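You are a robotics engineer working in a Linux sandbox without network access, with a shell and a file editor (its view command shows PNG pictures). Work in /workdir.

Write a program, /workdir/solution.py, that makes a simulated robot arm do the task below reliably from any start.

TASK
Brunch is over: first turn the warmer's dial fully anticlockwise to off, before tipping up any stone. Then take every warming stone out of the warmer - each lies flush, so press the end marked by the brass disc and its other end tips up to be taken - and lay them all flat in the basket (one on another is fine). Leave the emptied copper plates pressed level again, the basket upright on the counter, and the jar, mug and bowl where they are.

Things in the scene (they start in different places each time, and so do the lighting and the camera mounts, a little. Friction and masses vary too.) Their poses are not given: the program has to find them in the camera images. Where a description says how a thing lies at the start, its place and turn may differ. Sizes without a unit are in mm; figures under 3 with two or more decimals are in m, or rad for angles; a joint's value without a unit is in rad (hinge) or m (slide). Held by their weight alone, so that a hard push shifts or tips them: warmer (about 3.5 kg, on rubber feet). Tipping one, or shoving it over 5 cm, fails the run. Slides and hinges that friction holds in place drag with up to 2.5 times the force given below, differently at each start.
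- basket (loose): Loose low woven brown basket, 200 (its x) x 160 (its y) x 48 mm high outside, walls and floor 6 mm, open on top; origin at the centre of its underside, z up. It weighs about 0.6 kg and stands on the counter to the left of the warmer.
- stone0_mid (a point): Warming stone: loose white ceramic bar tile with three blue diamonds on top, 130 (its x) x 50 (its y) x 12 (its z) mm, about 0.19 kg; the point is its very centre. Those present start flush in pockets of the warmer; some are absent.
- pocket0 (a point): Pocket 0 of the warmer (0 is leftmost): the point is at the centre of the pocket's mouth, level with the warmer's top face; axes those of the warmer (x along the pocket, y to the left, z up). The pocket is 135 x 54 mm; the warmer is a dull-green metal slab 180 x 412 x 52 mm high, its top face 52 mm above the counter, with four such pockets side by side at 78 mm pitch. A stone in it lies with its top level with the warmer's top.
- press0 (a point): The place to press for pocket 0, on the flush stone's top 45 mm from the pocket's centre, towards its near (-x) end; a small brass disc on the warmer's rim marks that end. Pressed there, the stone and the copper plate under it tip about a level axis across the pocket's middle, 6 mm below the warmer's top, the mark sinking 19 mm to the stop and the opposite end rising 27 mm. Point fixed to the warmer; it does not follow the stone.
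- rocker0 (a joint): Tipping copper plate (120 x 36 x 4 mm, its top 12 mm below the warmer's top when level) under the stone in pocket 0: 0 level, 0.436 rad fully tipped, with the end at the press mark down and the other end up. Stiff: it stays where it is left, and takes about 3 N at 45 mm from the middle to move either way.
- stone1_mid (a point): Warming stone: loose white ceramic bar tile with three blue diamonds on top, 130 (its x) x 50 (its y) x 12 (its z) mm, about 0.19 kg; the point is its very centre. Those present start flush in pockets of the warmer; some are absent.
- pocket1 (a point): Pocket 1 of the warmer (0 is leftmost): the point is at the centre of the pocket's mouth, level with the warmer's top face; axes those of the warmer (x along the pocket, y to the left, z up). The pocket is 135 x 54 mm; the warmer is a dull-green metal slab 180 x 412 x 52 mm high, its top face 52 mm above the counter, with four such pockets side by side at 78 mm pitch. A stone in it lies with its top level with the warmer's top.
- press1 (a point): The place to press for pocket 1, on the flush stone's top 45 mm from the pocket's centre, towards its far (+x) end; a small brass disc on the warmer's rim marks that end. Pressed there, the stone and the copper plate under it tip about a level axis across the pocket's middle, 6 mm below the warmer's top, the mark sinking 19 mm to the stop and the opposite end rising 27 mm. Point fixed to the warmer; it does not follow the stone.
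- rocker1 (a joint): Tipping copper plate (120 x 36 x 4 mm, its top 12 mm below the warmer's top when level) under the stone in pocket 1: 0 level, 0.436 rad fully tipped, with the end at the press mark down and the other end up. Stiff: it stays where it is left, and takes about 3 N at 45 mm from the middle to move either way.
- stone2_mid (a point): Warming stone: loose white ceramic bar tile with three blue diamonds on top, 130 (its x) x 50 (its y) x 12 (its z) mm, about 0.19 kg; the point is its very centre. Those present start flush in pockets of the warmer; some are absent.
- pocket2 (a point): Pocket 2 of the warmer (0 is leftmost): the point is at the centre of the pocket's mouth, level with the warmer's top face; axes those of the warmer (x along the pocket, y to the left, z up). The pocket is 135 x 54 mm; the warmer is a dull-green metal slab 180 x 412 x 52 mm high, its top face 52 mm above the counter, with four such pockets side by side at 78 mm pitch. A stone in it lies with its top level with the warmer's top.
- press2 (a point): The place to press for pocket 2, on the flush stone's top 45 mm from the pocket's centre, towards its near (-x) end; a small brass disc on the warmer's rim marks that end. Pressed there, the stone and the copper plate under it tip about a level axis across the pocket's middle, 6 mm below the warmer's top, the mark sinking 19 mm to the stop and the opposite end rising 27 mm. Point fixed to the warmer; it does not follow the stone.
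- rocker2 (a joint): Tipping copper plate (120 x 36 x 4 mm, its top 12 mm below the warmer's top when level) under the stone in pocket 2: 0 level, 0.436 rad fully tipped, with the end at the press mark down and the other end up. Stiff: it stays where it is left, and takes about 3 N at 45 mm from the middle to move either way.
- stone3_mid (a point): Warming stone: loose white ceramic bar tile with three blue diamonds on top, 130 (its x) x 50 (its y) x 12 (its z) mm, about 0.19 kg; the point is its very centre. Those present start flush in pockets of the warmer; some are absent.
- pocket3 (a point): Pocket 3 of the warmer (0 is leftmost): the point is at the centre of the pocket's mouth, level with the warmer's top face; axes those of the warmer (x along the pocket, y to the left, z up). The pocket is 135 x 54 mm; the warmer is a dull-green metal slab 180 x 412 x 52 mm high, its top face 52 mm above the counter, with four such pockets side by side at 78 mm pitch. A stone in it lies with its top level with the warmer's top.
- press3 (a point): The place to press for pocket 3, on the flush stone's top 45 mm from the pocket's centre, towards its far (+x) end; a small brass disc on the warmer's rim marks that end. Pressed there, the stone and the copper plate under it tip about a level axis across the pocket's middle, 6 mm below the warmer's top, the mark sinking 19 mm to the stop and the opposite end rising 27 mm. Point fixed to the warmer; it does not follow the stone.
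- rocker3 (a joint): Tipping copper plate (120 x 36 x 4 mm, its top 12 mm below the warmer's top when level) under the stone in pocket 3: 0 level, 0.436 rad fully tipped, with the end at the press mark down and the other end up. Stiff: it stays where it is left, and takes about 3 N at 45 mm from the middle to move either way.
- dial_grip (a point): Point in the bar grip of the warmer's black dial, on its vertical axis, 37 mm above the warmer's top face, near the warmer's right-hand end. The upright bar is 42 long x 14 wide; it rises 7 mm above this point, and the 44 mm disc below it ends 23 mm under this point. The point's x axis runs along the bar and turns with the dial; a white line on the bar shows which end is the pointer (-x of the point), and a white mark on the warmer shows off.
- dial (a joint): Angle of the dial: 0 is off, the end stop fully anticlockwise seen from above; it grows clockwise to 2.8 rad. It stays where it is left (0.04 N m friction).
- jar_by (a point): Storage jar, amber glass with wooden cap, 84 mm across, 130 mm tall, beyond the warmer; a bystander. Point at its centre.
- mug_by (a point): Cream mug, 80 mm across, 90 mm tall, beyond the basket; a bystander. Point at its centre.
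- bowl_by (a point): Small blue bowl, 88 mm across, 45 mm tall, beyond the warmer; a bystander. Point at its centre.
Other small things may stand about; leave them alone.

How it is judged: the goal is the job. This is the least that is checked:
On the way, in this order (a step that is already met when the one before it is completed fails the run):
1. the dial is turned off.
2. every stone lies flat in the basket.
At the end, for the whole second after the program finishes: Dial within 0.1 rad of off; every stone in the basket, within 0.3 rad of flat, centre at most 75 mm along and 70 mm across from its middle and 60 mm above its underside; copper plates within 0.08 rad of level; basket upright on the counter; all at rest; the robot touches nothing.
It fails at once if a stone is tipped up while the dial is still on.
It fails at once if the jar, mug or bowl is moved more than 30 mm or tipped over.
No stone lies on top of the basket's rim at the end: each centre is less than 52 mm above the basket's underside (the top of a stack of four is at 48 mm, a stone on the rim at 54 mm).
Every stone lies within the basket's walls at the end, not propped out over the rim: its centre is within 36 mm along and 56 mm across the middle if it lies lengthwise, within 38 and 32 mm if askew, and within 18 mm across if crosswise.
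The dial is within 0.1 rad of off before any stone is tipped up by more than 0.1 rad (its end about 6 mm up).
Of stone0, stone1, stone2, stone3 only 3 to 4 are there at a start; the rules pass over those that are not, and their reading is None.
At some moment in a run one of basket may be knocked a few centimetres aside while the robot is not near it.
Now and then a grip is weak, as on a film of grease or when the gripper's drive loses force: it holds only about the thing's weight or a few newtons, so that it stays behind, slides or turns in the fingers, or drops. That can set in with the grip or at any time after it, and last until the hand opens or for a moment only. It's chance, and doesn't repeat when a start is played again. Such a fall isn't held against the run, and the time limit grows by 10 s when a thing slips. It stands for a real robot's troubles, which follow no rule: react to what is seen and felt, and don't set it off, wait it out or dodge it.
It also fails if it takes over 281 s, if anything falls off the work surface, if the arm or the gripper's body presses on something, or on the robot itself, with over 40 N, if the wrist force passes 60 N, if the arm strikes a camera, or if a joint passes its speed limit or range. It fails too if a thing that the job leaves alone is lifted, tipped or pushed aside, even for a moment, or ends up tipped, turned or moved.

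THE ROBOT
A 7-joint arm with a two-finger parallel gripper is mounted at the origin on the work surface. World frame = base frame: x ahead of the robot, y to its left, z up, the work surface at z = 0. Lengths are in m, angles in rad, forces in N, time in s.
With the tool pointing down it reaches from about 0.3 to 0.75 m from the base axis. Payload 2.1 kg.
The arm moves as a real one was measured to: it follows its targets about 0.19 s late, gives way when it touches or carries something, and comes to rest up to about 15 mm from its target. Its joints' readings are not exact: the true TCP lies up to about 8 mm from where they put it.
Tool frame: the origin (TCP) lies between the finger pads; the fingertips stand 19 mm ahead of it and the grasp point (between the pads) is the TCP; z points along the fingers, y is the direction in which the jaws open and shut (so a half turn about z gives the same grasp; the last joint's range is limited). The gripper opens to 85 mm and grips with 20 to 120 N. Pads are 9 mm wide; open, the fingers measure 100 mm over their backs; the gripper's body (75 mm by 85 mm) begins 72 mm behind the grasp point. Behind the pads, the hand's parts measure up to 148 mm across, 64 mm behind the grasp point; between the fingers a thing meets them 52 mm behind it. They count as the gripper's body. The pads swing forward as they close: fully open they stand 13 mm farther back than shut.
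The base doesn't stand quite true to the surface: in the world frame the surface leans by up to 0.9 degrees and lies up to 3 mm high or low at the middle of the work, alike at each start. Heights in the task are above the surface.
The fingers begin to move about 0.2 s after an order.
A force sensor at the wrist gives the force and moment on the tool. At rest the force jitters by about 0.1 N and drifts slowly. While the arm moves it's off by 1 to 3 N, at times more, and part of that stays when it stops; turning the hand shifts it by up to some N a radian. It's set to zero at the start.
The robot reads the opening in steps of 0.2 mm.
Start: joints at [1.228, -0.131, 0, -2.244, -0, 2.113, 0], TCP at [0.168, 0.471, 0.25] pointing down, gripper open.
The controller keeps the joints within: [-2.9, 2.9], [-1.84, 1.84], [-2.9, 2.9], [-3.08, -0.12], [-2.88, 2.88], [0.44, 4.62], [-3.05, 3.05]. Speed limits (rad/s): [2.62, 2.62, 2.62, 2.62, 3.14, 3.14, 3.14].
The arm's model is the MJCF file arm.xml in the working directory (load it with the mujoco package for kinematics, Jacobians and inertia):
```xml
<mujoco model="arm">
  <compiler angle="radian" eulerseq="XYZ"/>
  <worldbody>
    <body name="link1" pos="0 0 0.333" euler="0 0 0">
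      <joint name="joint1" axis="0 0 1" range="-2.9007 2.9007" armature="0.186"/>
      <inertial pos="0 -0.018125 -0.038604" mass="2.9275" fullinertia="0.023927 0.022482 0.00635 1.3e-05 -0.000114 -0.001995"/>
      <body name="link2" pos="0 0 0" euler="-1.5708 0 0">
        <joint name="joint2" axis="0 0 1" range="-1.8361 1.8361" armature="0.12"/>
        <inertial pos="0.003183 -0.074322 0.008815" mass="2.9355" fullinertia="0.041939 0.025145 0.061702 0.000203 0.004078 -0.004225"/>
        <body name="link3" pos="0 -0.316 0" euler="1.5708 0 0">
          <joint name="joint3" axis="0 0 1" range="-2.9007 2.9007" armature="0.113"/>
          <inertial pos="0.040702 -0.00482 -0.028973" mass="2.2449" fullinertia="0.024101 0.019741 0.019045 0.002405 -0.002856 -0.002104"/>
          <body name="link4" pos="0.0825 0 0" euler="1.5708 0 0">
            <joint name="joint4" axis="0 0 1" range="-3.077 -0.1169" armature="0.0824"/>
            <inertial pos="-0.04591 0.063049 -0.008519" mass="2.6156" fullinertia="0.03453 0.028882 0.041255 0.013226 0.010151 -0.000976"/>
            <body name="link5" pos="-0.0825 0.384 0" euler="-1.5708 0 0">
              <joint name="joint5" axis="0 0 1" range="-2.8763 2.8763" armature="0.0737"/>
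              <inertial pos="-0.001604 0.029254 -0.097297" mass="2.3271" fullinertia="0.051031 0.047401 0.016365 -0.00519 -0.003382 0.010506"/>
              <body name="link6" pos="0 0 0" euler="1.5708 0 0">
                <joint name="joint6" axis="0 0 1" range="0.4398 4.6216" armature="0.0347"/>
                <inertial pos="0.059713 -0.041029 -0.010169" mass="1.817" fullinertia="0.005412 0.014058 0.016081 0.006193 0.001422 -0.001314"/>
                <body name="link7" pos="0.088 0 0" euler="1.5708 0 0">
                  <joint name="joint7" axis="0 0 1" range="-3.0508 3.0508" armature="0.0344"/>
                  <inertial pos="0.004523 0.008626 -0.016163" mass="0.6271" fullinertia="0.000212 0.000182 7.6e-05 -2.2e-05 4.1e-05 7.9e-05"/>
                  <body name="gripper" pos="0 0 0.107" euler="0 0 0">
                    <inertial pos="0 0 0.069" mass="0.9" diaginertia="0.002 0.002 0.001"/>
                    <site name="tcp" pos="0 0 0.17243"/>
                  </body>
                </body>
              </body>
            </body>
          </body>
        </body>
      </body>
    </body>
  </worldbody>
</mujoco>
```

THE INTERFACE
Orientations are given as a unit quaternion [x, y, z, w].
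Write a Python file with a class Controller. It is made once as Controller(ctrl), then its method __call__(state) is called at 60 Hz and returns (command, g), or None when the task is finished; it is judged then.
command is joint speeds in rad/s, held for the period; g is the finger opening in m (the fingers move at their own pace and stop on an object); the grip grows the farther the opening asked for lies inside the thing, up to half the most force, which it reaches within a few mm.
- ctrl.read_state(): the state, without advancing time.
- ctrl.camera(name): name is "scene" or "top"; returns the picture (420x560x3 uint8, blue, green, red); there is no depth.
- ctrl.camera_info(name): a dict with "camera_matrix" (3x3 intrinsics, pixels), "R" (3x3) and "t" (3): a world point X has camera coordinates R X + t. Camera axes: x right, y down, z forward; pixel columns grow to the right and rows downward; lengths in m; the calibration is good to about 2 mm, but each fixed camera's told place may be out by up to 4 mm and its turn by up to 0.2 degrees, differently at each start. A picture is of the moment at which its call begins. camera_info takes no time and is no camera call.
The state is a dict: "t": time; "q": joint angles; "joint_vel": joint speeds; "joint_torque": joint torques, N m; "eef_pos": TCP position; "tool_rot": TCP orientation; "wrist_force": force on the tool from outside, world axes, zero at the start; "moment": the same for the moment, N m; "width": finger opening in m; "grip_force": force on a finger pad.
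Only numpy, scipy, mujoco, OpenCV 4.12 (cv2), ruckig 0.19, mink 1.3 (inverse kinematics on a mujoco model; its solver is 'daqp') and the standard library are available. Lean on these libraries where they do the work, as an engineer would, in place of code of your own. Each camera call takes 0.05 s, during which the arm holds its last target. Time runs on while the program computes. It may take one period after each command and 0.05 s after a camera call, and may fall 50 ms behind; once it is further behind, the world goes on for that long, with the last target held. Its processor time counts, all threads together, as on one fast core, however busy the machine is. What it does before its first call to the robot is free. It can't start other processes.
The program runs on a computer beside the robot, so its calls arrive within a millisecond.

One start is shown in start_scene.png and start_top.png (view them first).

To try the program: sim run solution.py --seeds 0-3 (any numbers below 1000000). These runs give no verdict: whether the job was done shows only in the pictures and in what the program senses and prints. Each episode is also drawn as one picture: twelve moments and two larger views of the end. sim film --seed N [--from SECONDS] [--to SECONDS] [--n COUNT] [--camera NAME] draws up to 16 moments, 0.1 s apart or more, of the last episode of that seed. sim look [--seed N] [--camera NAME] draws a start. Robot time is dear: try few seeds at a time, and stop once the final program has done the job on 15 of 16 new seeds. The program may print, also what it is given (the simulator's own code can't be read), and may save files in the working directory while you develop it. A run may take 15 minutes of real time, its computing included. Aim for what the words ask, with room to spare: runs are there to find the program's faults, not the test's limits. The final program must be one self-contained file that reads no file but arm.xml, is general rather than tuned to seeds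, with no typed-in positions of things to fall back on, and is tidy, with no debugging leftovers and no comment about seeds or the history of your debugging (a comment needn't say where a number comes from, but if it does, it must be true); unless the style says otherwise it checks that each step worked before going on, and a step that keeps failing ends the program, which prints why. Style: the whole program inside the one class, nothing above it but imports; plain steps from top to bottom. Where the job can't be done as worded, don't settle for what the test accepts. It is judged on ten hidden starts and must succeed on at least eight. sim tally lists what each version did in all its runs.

View /workdir/start_scene.png

View /workdir/start_top.png

```bash
cd /workdir; ls -la; sim --help; sim run --help; sim look --help; sim film --help; nproc; python -V
```

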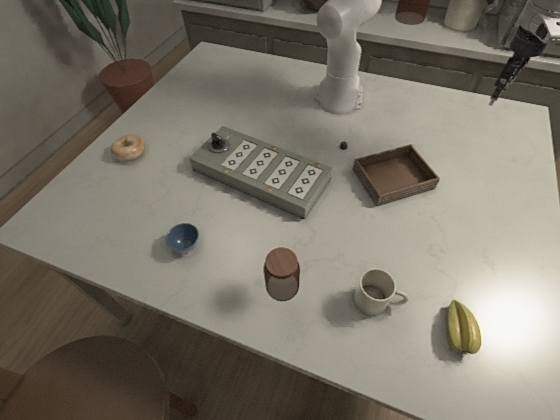

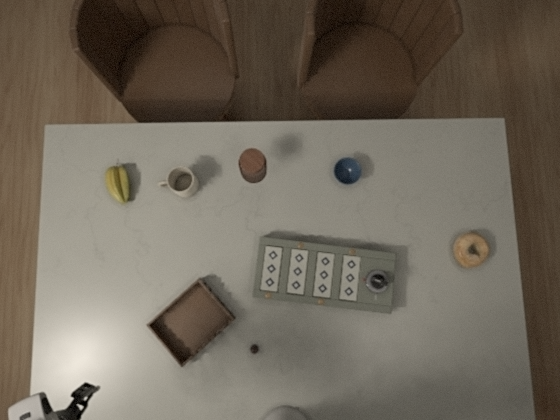

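```text
total 596
drwxr-xr-x  3 agent agent   4096 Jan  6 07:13 .
drwxr-xr-x 23 root  root    4096 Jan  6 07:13 ..
-rw-r--r--  1 agent agent   2520 Jan  1  1970 arm.xml
drwxr-xr-x  2 agent agent   4096 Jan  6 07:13 pics
-rw-r--r--  1 agent agent 294734 Jan  1  1970 start_scene.png
-rw-r--r--  1 agent agent 296254 Jan  1  1970 start_top.png
usage: sim [-h] {run,look,film,tally} ...

positional arguments:
  {run,look,film,tally}

options:
  -h, --help            show this help message and exit
usage: sim run [-h] [--seeds SEEDS] [--film] program

positional arguments:
  program

options:
  -h, --help     show this help message and exit
  --seeds SEEDS
  --film
usage: sim look [-h] [--seed SEED] [--camera CAMERA]

options:
  -h, --help       show this help message and exit
  --seed SEED
  --camera CAMERA
usage: sim film [-h] [--seed SEED] [--from START] [--to STOP] [--n N]
                [--camera CAMERA]

options:
  -h, --help       show this help message and exit
  --seed SEED
  --from START
  --to STOP
  --n N
  --camera CAMERA
4
Python 3.13.15
```

```bash
cd /workdir; mkdir -p dev; cat > dev/grab.py <<'E'
import numpy as np, pickle, time, os
class Controller:
    def __init__(s, ctrl):
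        s.c=ctrl
    def __call__(s, st):
        d={'st':st}
        for n in ('top','scene'):
            d[n]=[s.c.camera(n) for _ in range(4)]
            d[n+'_info']=s.c.camera_info(n)
        k=len([f for f in os.listdir('dev') if f.startswith('g_')])
        pickle.dump(d,open('dev/g_%02d.pkl'%k,'wb'))
        print(k,st if k==0 else '',d['top_info'],d['scene_info'])
        return None
E
time sim run dev/grab.py --seeds 0-0; ls dev pics; sim look --seed 1 --camera top; sim tally
```

```text
seed 0: ran (1.7 s)
  peaks (forces smoothed over 0.04 s; joint_speed as a share of its limit): {'wrist_N': 0.02, 'joint_speed': 0.0}
  printed:
    0 {'t': 0.0, 'q': array([ 1.22799321e+00, -1.31270609e-01,  1.28035840e-05, -2.24463366e+00,
            8.99171702e-10,  2.11268929e+00,  1.26108260e-05]), 'joint_vel': array([-0.0037694 , -0.00144127, -0.00311848, -0.00020745,  0.00191395,
            0.0055315 ,  0.00061371]), 'joint_torque': array([ -0.21183787, -26.32048805,  -0.28198642,  23.23091334,
             0.67802401,   2.3981644 ,   0.0569835 ]), 'eef_pos': array([0.16795399, 0.47061768, 0.24997369]), 'tool_rot': array([ 8.17351883e-01,  5.76138686e-01, -2.74865602e-04,  1.94778441e-04]), 'wrist_force': array([0., 0., 0.]), 'moment': array([-0.00352302, -0.00227882, -0.00529918]), 'grip_force': 0.0, 'width': 0.085337} {'camera_matrix': array([[394.7637541 ,   0.        , 277.00739821],
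           [  0.        , 394.7637541 , 212.82792296],
           [  0.        ,   0.        ,   1.        ]]), 'R': array([[-5.89947833e-03, -9.99982591e-01, -1.17437615e-04],
           [-9.91429115e-01,  5.86434393e-03, -1.30514061e-01],
           [ 1.30512477e-01, -6.53533803e-04, -9.91446451e-01]]), 't': array([0.01901112, 0.62979158, 1.13832122])} {'camera_matrix': array([[334.25886313,   0.        , 283.82840291],
           [  0.        , 334.25886313, 211.70829173],
           [  0.        ,   0.        ,   1.        ]]), 'R': array([[-0.38286908,  0.92374979,  0.00987915],
           [ 0.74233896,  0.31400926, -0.59188771],
           [-0.54985829, -0.21928182, -0.80595989]]), 't': array([ 0.20556114, -0.42199623,  1.31380852])}
1 run
dev:
g_00.pkl
grab.py

pics:
picture: /workdir/pics/look_1.png
version 1, dev/grab.py: 1 runs, on seeds 0; peak wrist force 0 N, highest fall 0 mm, largest shift of a thing to be left alone 0 mm
The program as it stands hasn't run.

real	0m4.354s
user	0m0.016s
sys	0m0.012s
```

```bash
cd /workdir; sed -i "s/print(k,st.*/print(k)/" dev/grab.py; sim run dev/grab.py --seeds 1-15 | grep -v peaks | tr '\n' ' '; cat > dev/m.py <<'E'
import pickle,cv2,numpy as np,glob
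D=[pickle.load(open(f,'rb')) for f in sorted(glob.glob('dev/g_*.pkl'))]
for n in('top','scene'):
    cv2.imwrite('dev/m_%s.png'%n,np.vstack([np.hstack([d[n][0] for d in D[i:i+4]]) for i in range(0,16,4)]))
for d in D:
    for n in('top','scene'):
        i=d[n+'_info'];print((-i['R'].T@i['t']).round(3),i['camera_matrix'][0,0].round(1),np.std(d[n][0].astype(float)-d[n][1]).round(2),end=' ')
    print()
E
python dev/m.py
```

```text
seed 1: ran (1.7 s)   printed:     1 seed 2: ran (1.7 s)   printed:     2 seed 3: ran (1.7 s)   printed:     3 seed 4: ran (1.7 s)   printed:     4 seed 5: ran (1.7 s)   printed:     5 seed 6: ran (1.7 s)   printed:     8 seed 7: ran (1.7 s)   printed:     6 seed 8: ran (1.7 s)   printed:     7 seed 9: ran (1.7 s)   printed:     9 seed 10: ran (1.7 s)   printed:     10 seed 11: ran (1.7 s)   printed:     11 seed 12: ran (1.7 s)   printed:     12 seed 13: ran (1.7 s)   printed:     13 seed 14: ran (1.7 s)   printed:     15 seed 15: ran (1.7 s)   printed:     14 15 run [0.476 0.016 1.211] 394.8 3.47 [1.114 0.231 0.807] 334.3 2.44 
[0.461 0.026 1.234] 394.8 3.66 [1.116 0.209 0.771] 334.3 2.28 
[0.471 0.044 1.237] 394.8 3.4 [1.134 0.235 0.795] 334.3 2.35 
[0.484 0.027 1.238] 394.8 3.55 [1.133 0.219 0.796] 334.3 2.35 
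[0.462 0.013 1.238] 394.8 3.52 [1.131 0.245 0.794] 334.3 2.44 
[0.47  0.038 1.225] 394.8 3.43 [1.12  0.217 0.794] 334.3 2.44 
[0.458 0.017 1.217] 394.8 3.52 [1.109 0.212 0.769] 334.3 2.42 
[0.492 0.036 1.228] 394.8 3.58 [1.146 0.229 0.769] 334.3 2.33 
[0.498 0.012 1.226] 394.8 3.33 [1.116 0.223 0.8  ] 334.3 2.54 
[0.469 0.025 1.237] 394.8 3.39 [1.123 0.237 0.781] 334.3 2.18 
[0.497 0.018 1.243] 394.8 3.37 [1.117 0.234 0.792] 334.3 2.37 
[0.468 0.018 1.243] 394.8 3.57 [1.109 0.247 0.794] 334.3 2.26 
[0.481 0.033 1.226] 394.8 3.57 [1.121 0.235 0.805] 334.3 2.39 
[0.494 0.023 1.238] 394.8 3.49 [1.139 0.23  0.797] 334.3 2.36 
[0.466 0.031 1.237] 394.8 3.49 [1.117 0.206 0.781] 334.3 2.33 
[0.491 0.024 1.23 ] 394.8 3.48 [1.134 0.219 0.787] 334.3 2.19
```

View /workdir/dev/m_top.png

View /workdir/dev/m_scene.png

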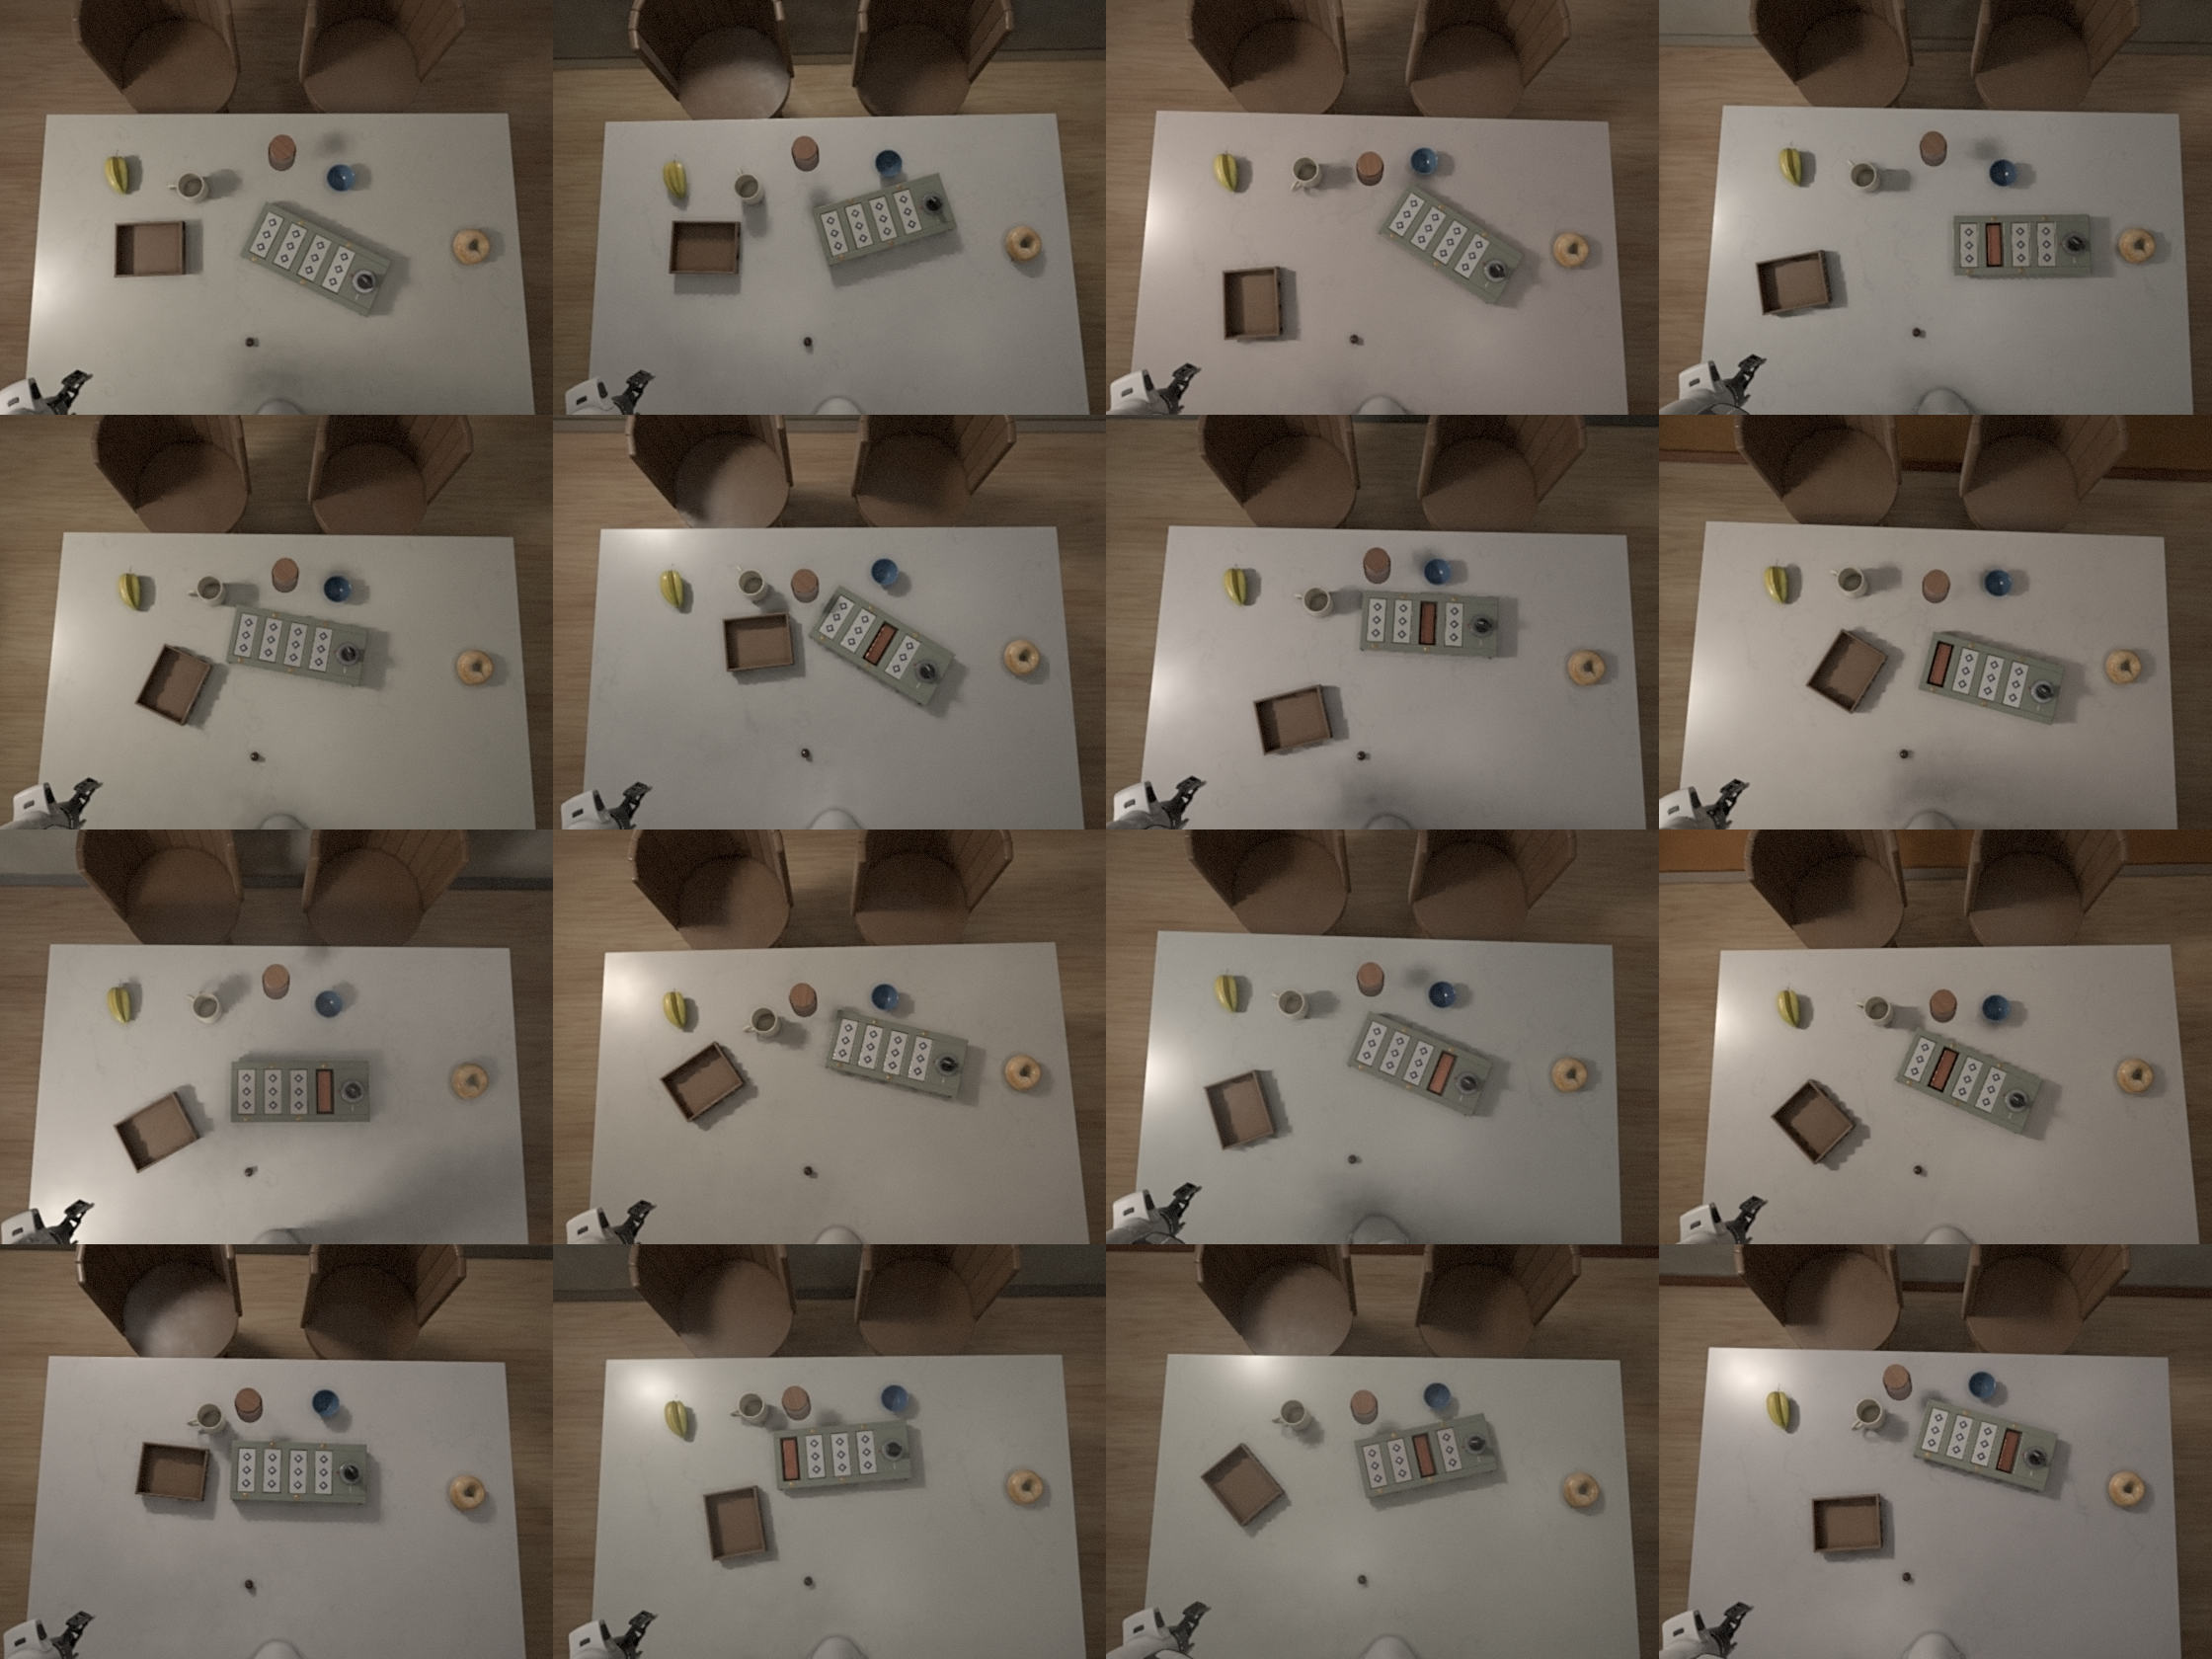

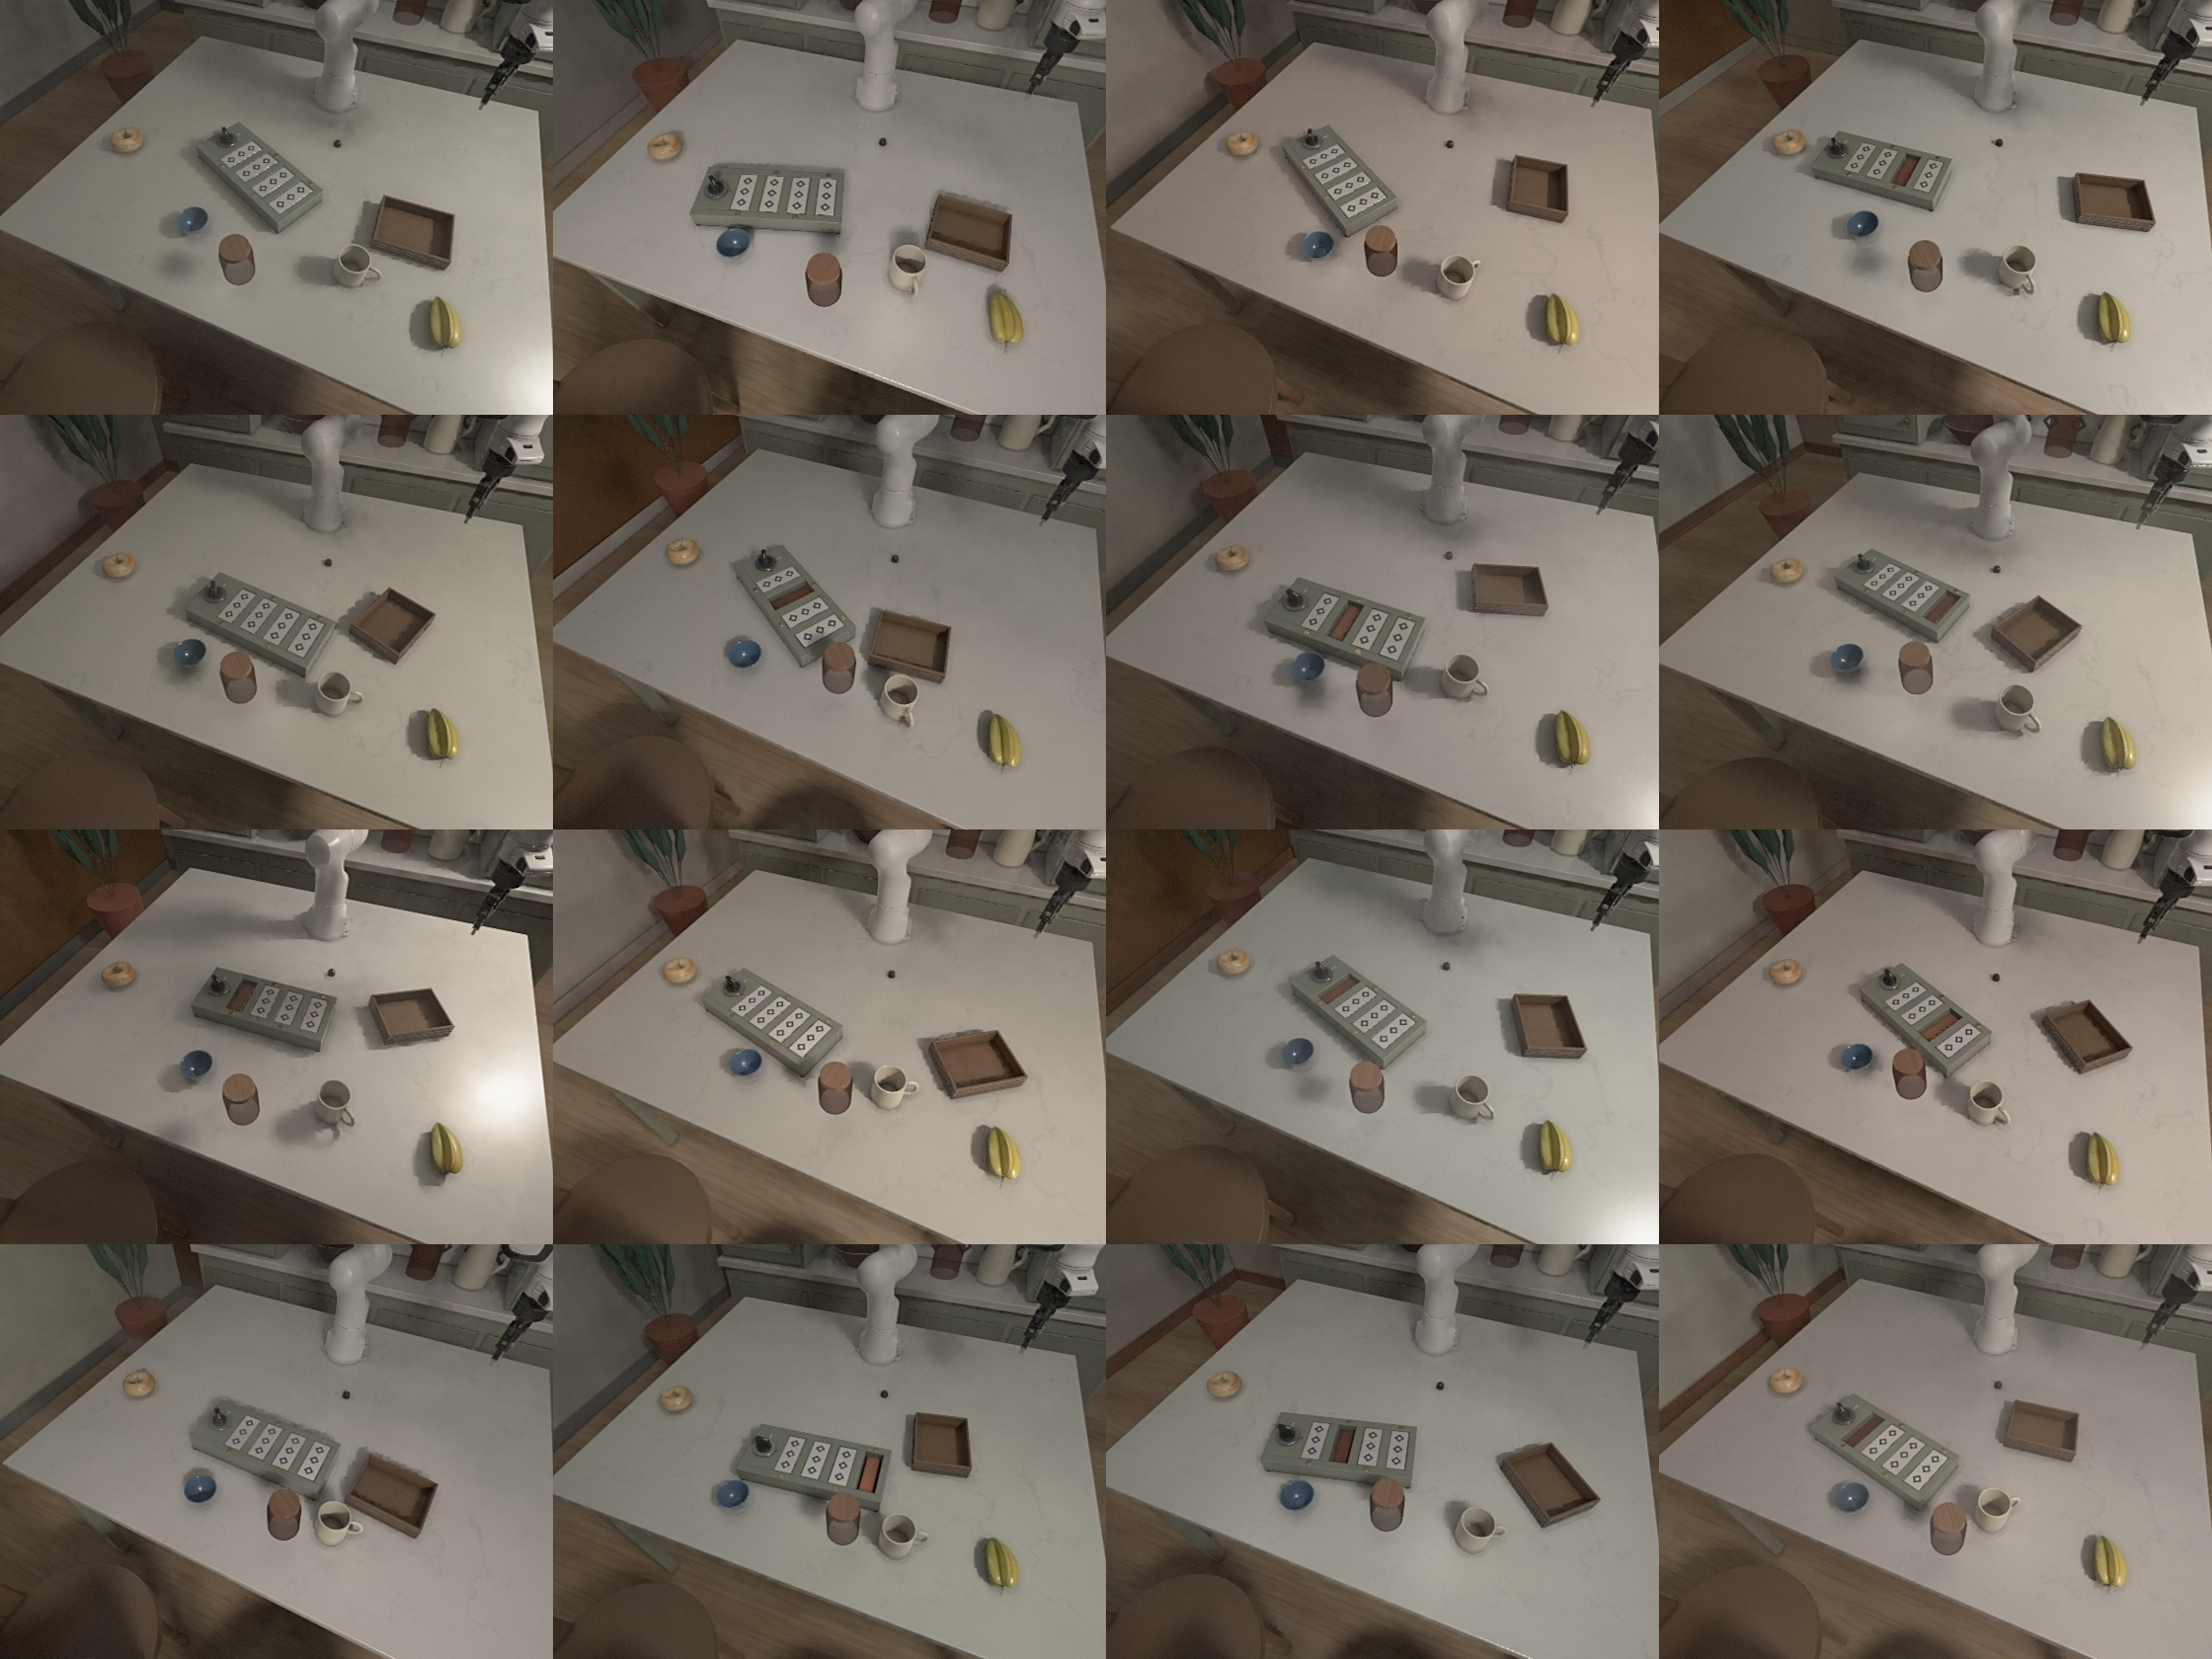

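```bash
cd /workdir; cat > dev/z.py <<'E'
import pickle,cv2,numpy as np,glob
D=[pickle.load(open(f,'rb')) for f in sorted(glob.glob('dev/g_*.pkl'))]
def rect(d,n,z,x0,x1,y0,y1,s=0.001):
    i=d[n+'_info'];im=np.mean(d[n],0).astype(np.float32)
    X,Y=np.meshgrid(np.arange(x1,x0,-s),np.arange(y1,y0,-s),indexing='ij')
    P=np.stack([X,Y,X*0+z],-1)@i['R'].T+i['t'];P=P@i['camera_matrix'].T
    return cv2.remap(im,(P[...,0]/P[...,2]).astype('f'),(P[...,1]/P[...,2]).astype('f'),cv2.INTER_CUBIC)
o=np.vstack([np.hstack([rect(D[k],n,.052,.3,.8,-.4,.55) for n in('top','scene')]) for k in (3,5,13)])
cv2.imwrite('dev/z.png',np.clip(o*1.4,0,255))
E
python dev/z.py
```

View /workdir/dev/z.png

```text
[ WARN:0@0.194] global loadsave.cpp:1063 imwrite_ Unsupported depth image for selected encoder is fallbacked to CV_8U.
```

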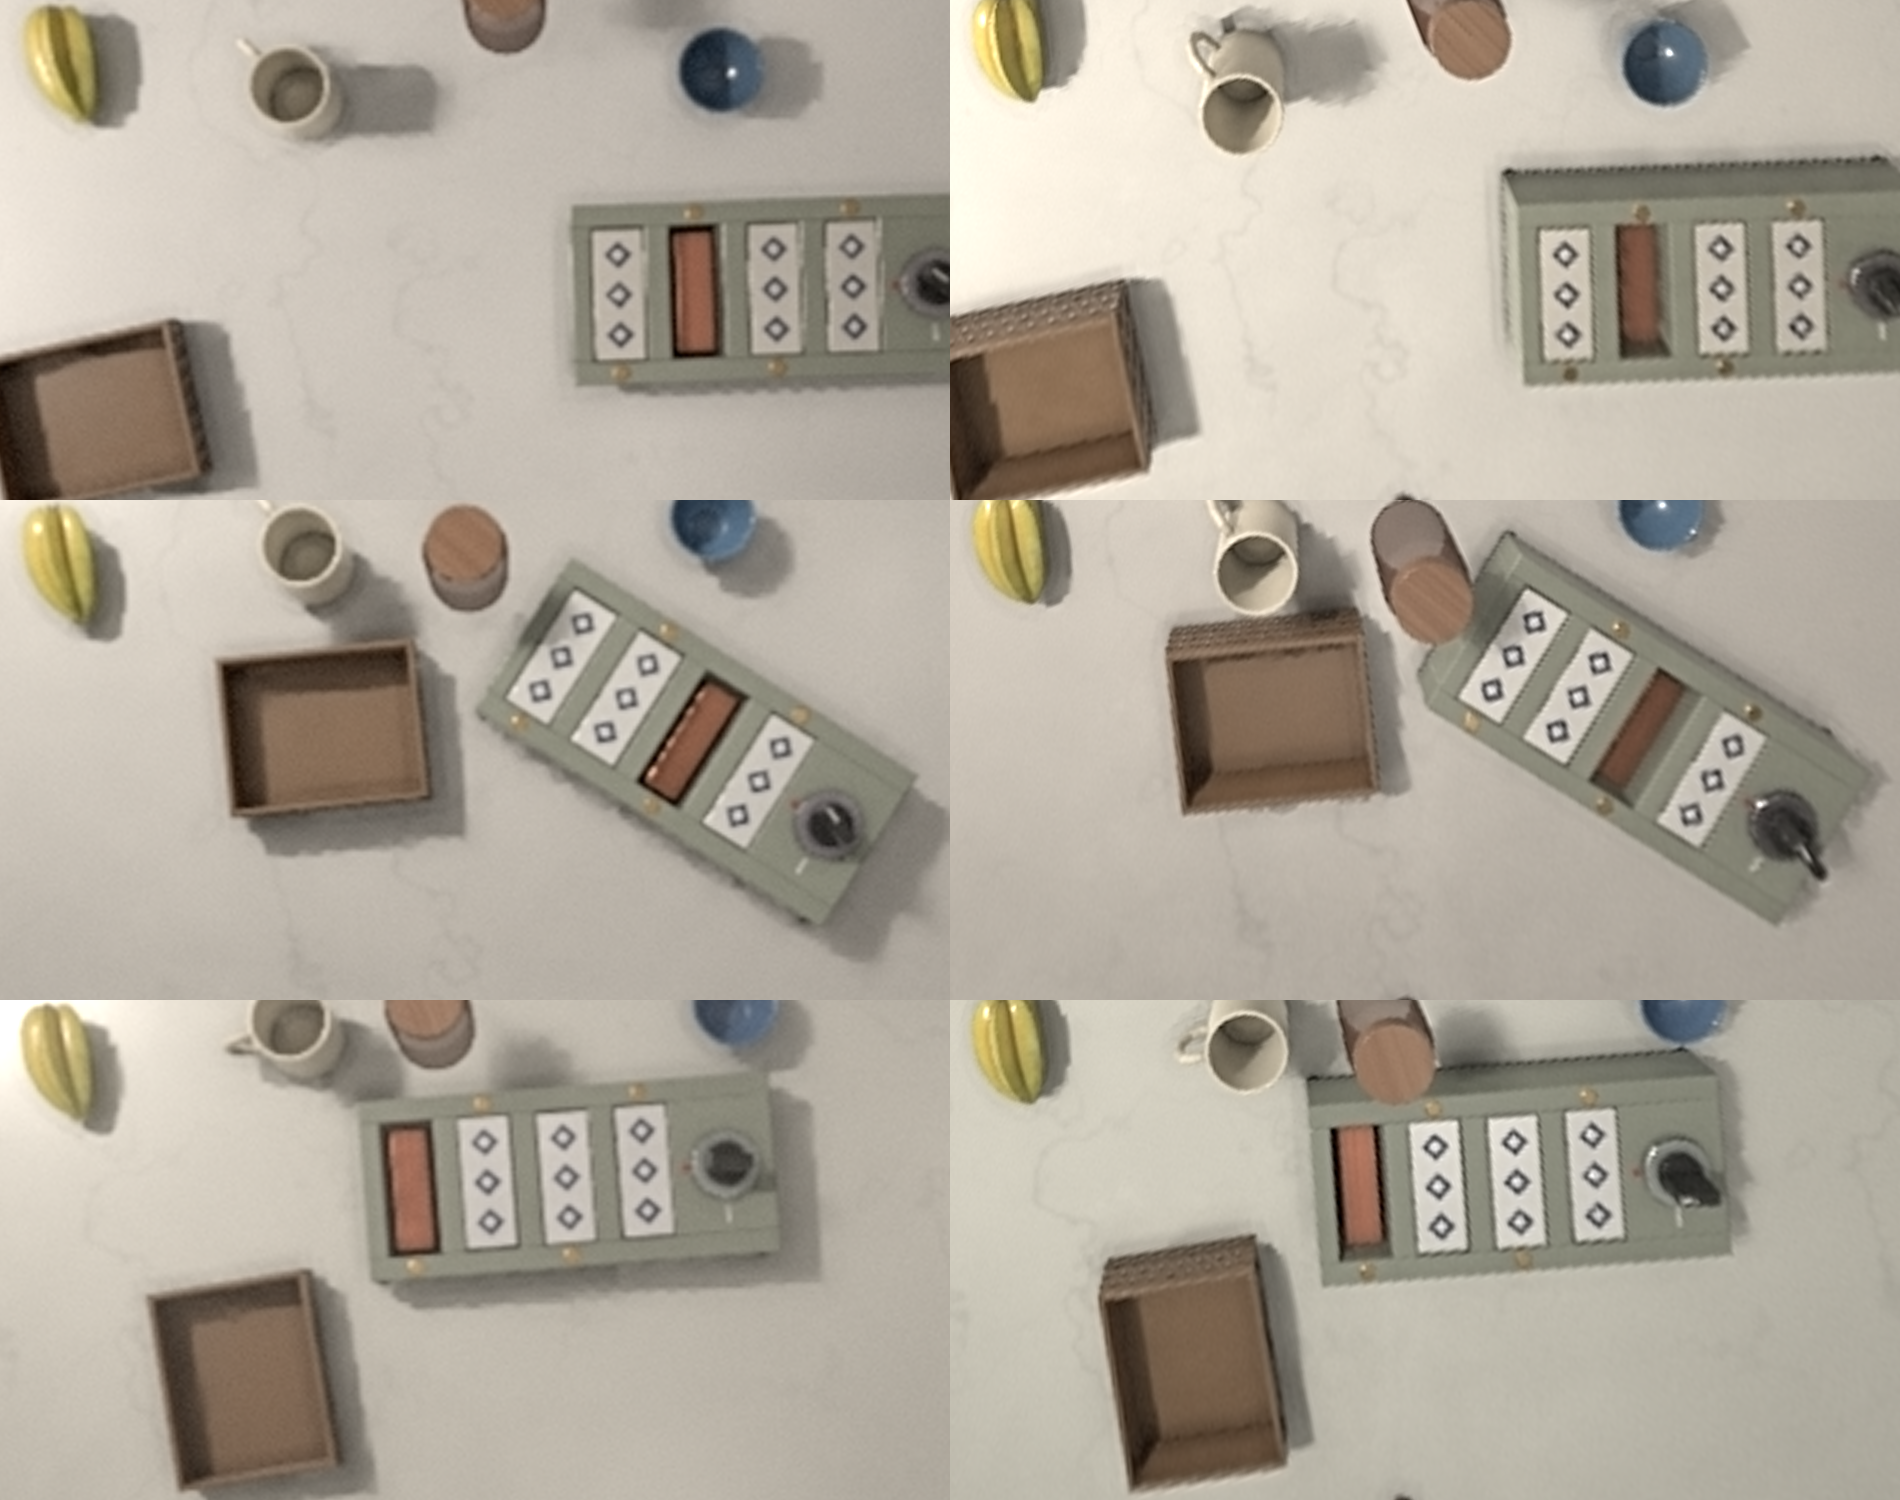

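```bash
cd /workdir; cat > dev/w.py <<'E'
import pickle,cv2,numpy as np,glob,time
from scipy.optimize import minimize
D=[pickle.load(open(f,'rb')) for f in sorted(glob.glob('dev/g_*.pkl'))]
def samp(im,i,P):
    P=(P@i['R'].T+i['t'])@i['camera_matrix'].T
    return cv2.remap(im,(P[...,0]/P[...,2]).astype('f'),(P[...,1]/P[...,2]).astype('f'),cv2.INTER_CUBIC)
def grid(hx,hy,s):
    X,Y=np.meshgrid(np.arange(hx,-hx-1e-9,-s),np.arange(hy,-hy-1e-9,-s),indexing='ij');return np.stack([X,Y,X*0],-1)
def Rz(a): c,s=np.cos(a),np.sin(a);return np.array([[c,-s,0],[s,c,0],[0,0,1]])
PY=.163-.078*np.arange(4)
def look(P):
    x,y=P[...,0],P[...,1]
    v=np.where((abs(x)<.09)&(abs(y)<.206),.6,1.)
    for py in PY:
        v[(abs(x)<.065)&(abs(y-py)<.025)]=1
        for dx in(-.04,0,.04):
            r=abs(x-dx)+abs(y-py);v[(r<.014)&(r>.007)]=.3
    v[np.hypot(x,y+.154)<.026]=.2
    return v.astype('f')
out=[];poses=[]
for d in D:
    im=np.mean(d['top'],0).astype('f');g=im.mean(2);i=d['top_info']
    G=grid(.36,.56,.004)+[.52,0,.052];A=samp(g,i,G);best=(-1,)
    for a in np.radians(np.arange(-60,61,3)):
        T=cv2.resize(look(grid(.2,.24,.002)[:-1,:-1]@Rz(a)),None,fx=.5,fy=.5,interpolation=cv2.INTER_AREA)
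        r=cv2.matchTemplate(A,T,cv2.TM_CCOEFF_NORMED);_,m,_,l=cv2.minMaxLoc(r)
        if m>best[0]:best=(m,*G[l[1]+50,l[0]+60,:2],a)
    L=grid(.066,.206,.001);T=cv2.GaussianBlur(look(L),(0,0),1.8)[::2,:330:2];L=L[::2,:330:2]
    res=[]
    for n in('top','scene'):
        g=np.mean(d[n],0).astype('f').mean(2)
        f=lambda p:-np.corrcoef(samp(g,d[n+'_info'],L@Rz(p[2]).T+[p[0],p[1],.052]).ravel(),T.ravel())[0,1]
        x0=np.array(best[1:]);r=minimize(f,x0,method='Nelder-Mead',options=dict(initial_simplex=np.vstack([x0,x0+np.diag([.003,.003,.02])]),xatol=1e-4,fatol=1e-4));res.append(r.x)
    print(np.round(best,3),res[0].round(4),((res[1]-res[0])*1000).round(1),round(r.fun,2));poses.append(res)
    out.append([samp(np.mean(d[n],0).astype('f'),d[n+'_info'],grid(.11,.23,.0005)@Rz(p[2]).T+[p[0],p[1],.052]) for n,p in zip(('top','scene'),res)])
pickle.dump(poses,open('dev/poses.pkl','wb'))
m=np.median(out,0);cv2.imwrite('dev/z.png',np.clip(np.vstack(m)*1.5,0,255).astype('u1'))
o=[]
for d,ps in zip(D,poses):
    o.append(np.vstack([samp(np.mean(d[n],0).astype('f'),d[n+'_info'],(grid(.05,.05,.0005)+[0,-.154,0])@Rz(p[2]).T+[p[0],p[1],.096]) for n,p in zip(('top','scene'),ps)]))
cv2.imwrite('dev/z2.png',np.clip(np.vstack([np.hstack(o[:8]),np.hstack(o[8:])])*2,0,255).astype('u1'))
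E
python dev/w.py
```

View /workdir/dev/z.png

View /workdir/dev/z2.png

```text
[ 0.694  0.484 -0.112 -0.471] [ 0.4847 -0.1099 -0.4525] [-10.7  -2.8   0.1] -0.9
[ 0.569  0.56  -0.16   0.262] [ 0.5623 -0.1614  0.2665] [ 6.  -4.5  4.6] -0.71
[ 0.676  0.536 -0.208 -0.524] [ 0.5345 -0.2055 -0.5537] [-3.5  4.9  0.6] -0.92
[ 0.675  0.508 -0.232  0.052] [ 0.5112 -0.2326  0.0347] [0.5 3.2 3. ] -0.5
[ 0.574  0.556 -0.116 -0.209] [ 0.5585 -0.1171 -0.1757] [0.6 0.1 9.7] -0.62
[ 0.549  0.552 -0.148 -0.576] [ 0.5559 -0.1491 -0.5617] [ 1.7 -2.1  4.6] -0.52
[ 0.5    0.632 -0.116 -0.052] [ 0.636  -0.1133 -0.0304] [-1.2  2.3 -2.4] -0.53
[ 0.638  0.472 -0.176 -0.262] [ 0.4705 -0.1757 -0.2404] [3.9 2.  1.1] -0.54
[ 0.732  0.476 -0.072  0.   ] [ 0.4777 -0.0699  0.0061] [3.1 1.5 4.7] -0.48
[ 0.597  0.588 -0.192 -0.262] [ 0.589  -0.1931 -0.2651] [-5.6  1.6  3.8] -0.92
[ 0.606  0.536 -0.116 -0.367] [ 0.5356 -0.116  -0.37  ] [1.8 3.7 1.5] -0.55
[ 0.587  0.5   -0.072 -0.419] [ 0.5021 -0.073  -0.4099] [ 2.1 -1.3  1.7] -0.58
[ 0.549  0.536 -0.064  0.   ] [ 0.5369 -0.0619 -0.0266] [ 2.7 -0.7  2.3] -0.68
[0.437 0.46  0.232 0.785] [0.4696 0.2226 0.7919] [ 7.3 -5.5 59.7] -0.01
[ 0.518  0.592 -0.112  0.314] [ 0.579  -0.1126  0.2295] [ 0.9 -0.7  1.4] -0.38
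[0.539 0.376 0.312 0.105] [0.3766 0.3057 0.0742] [-8.8  0.9  5.3] -0.12
```

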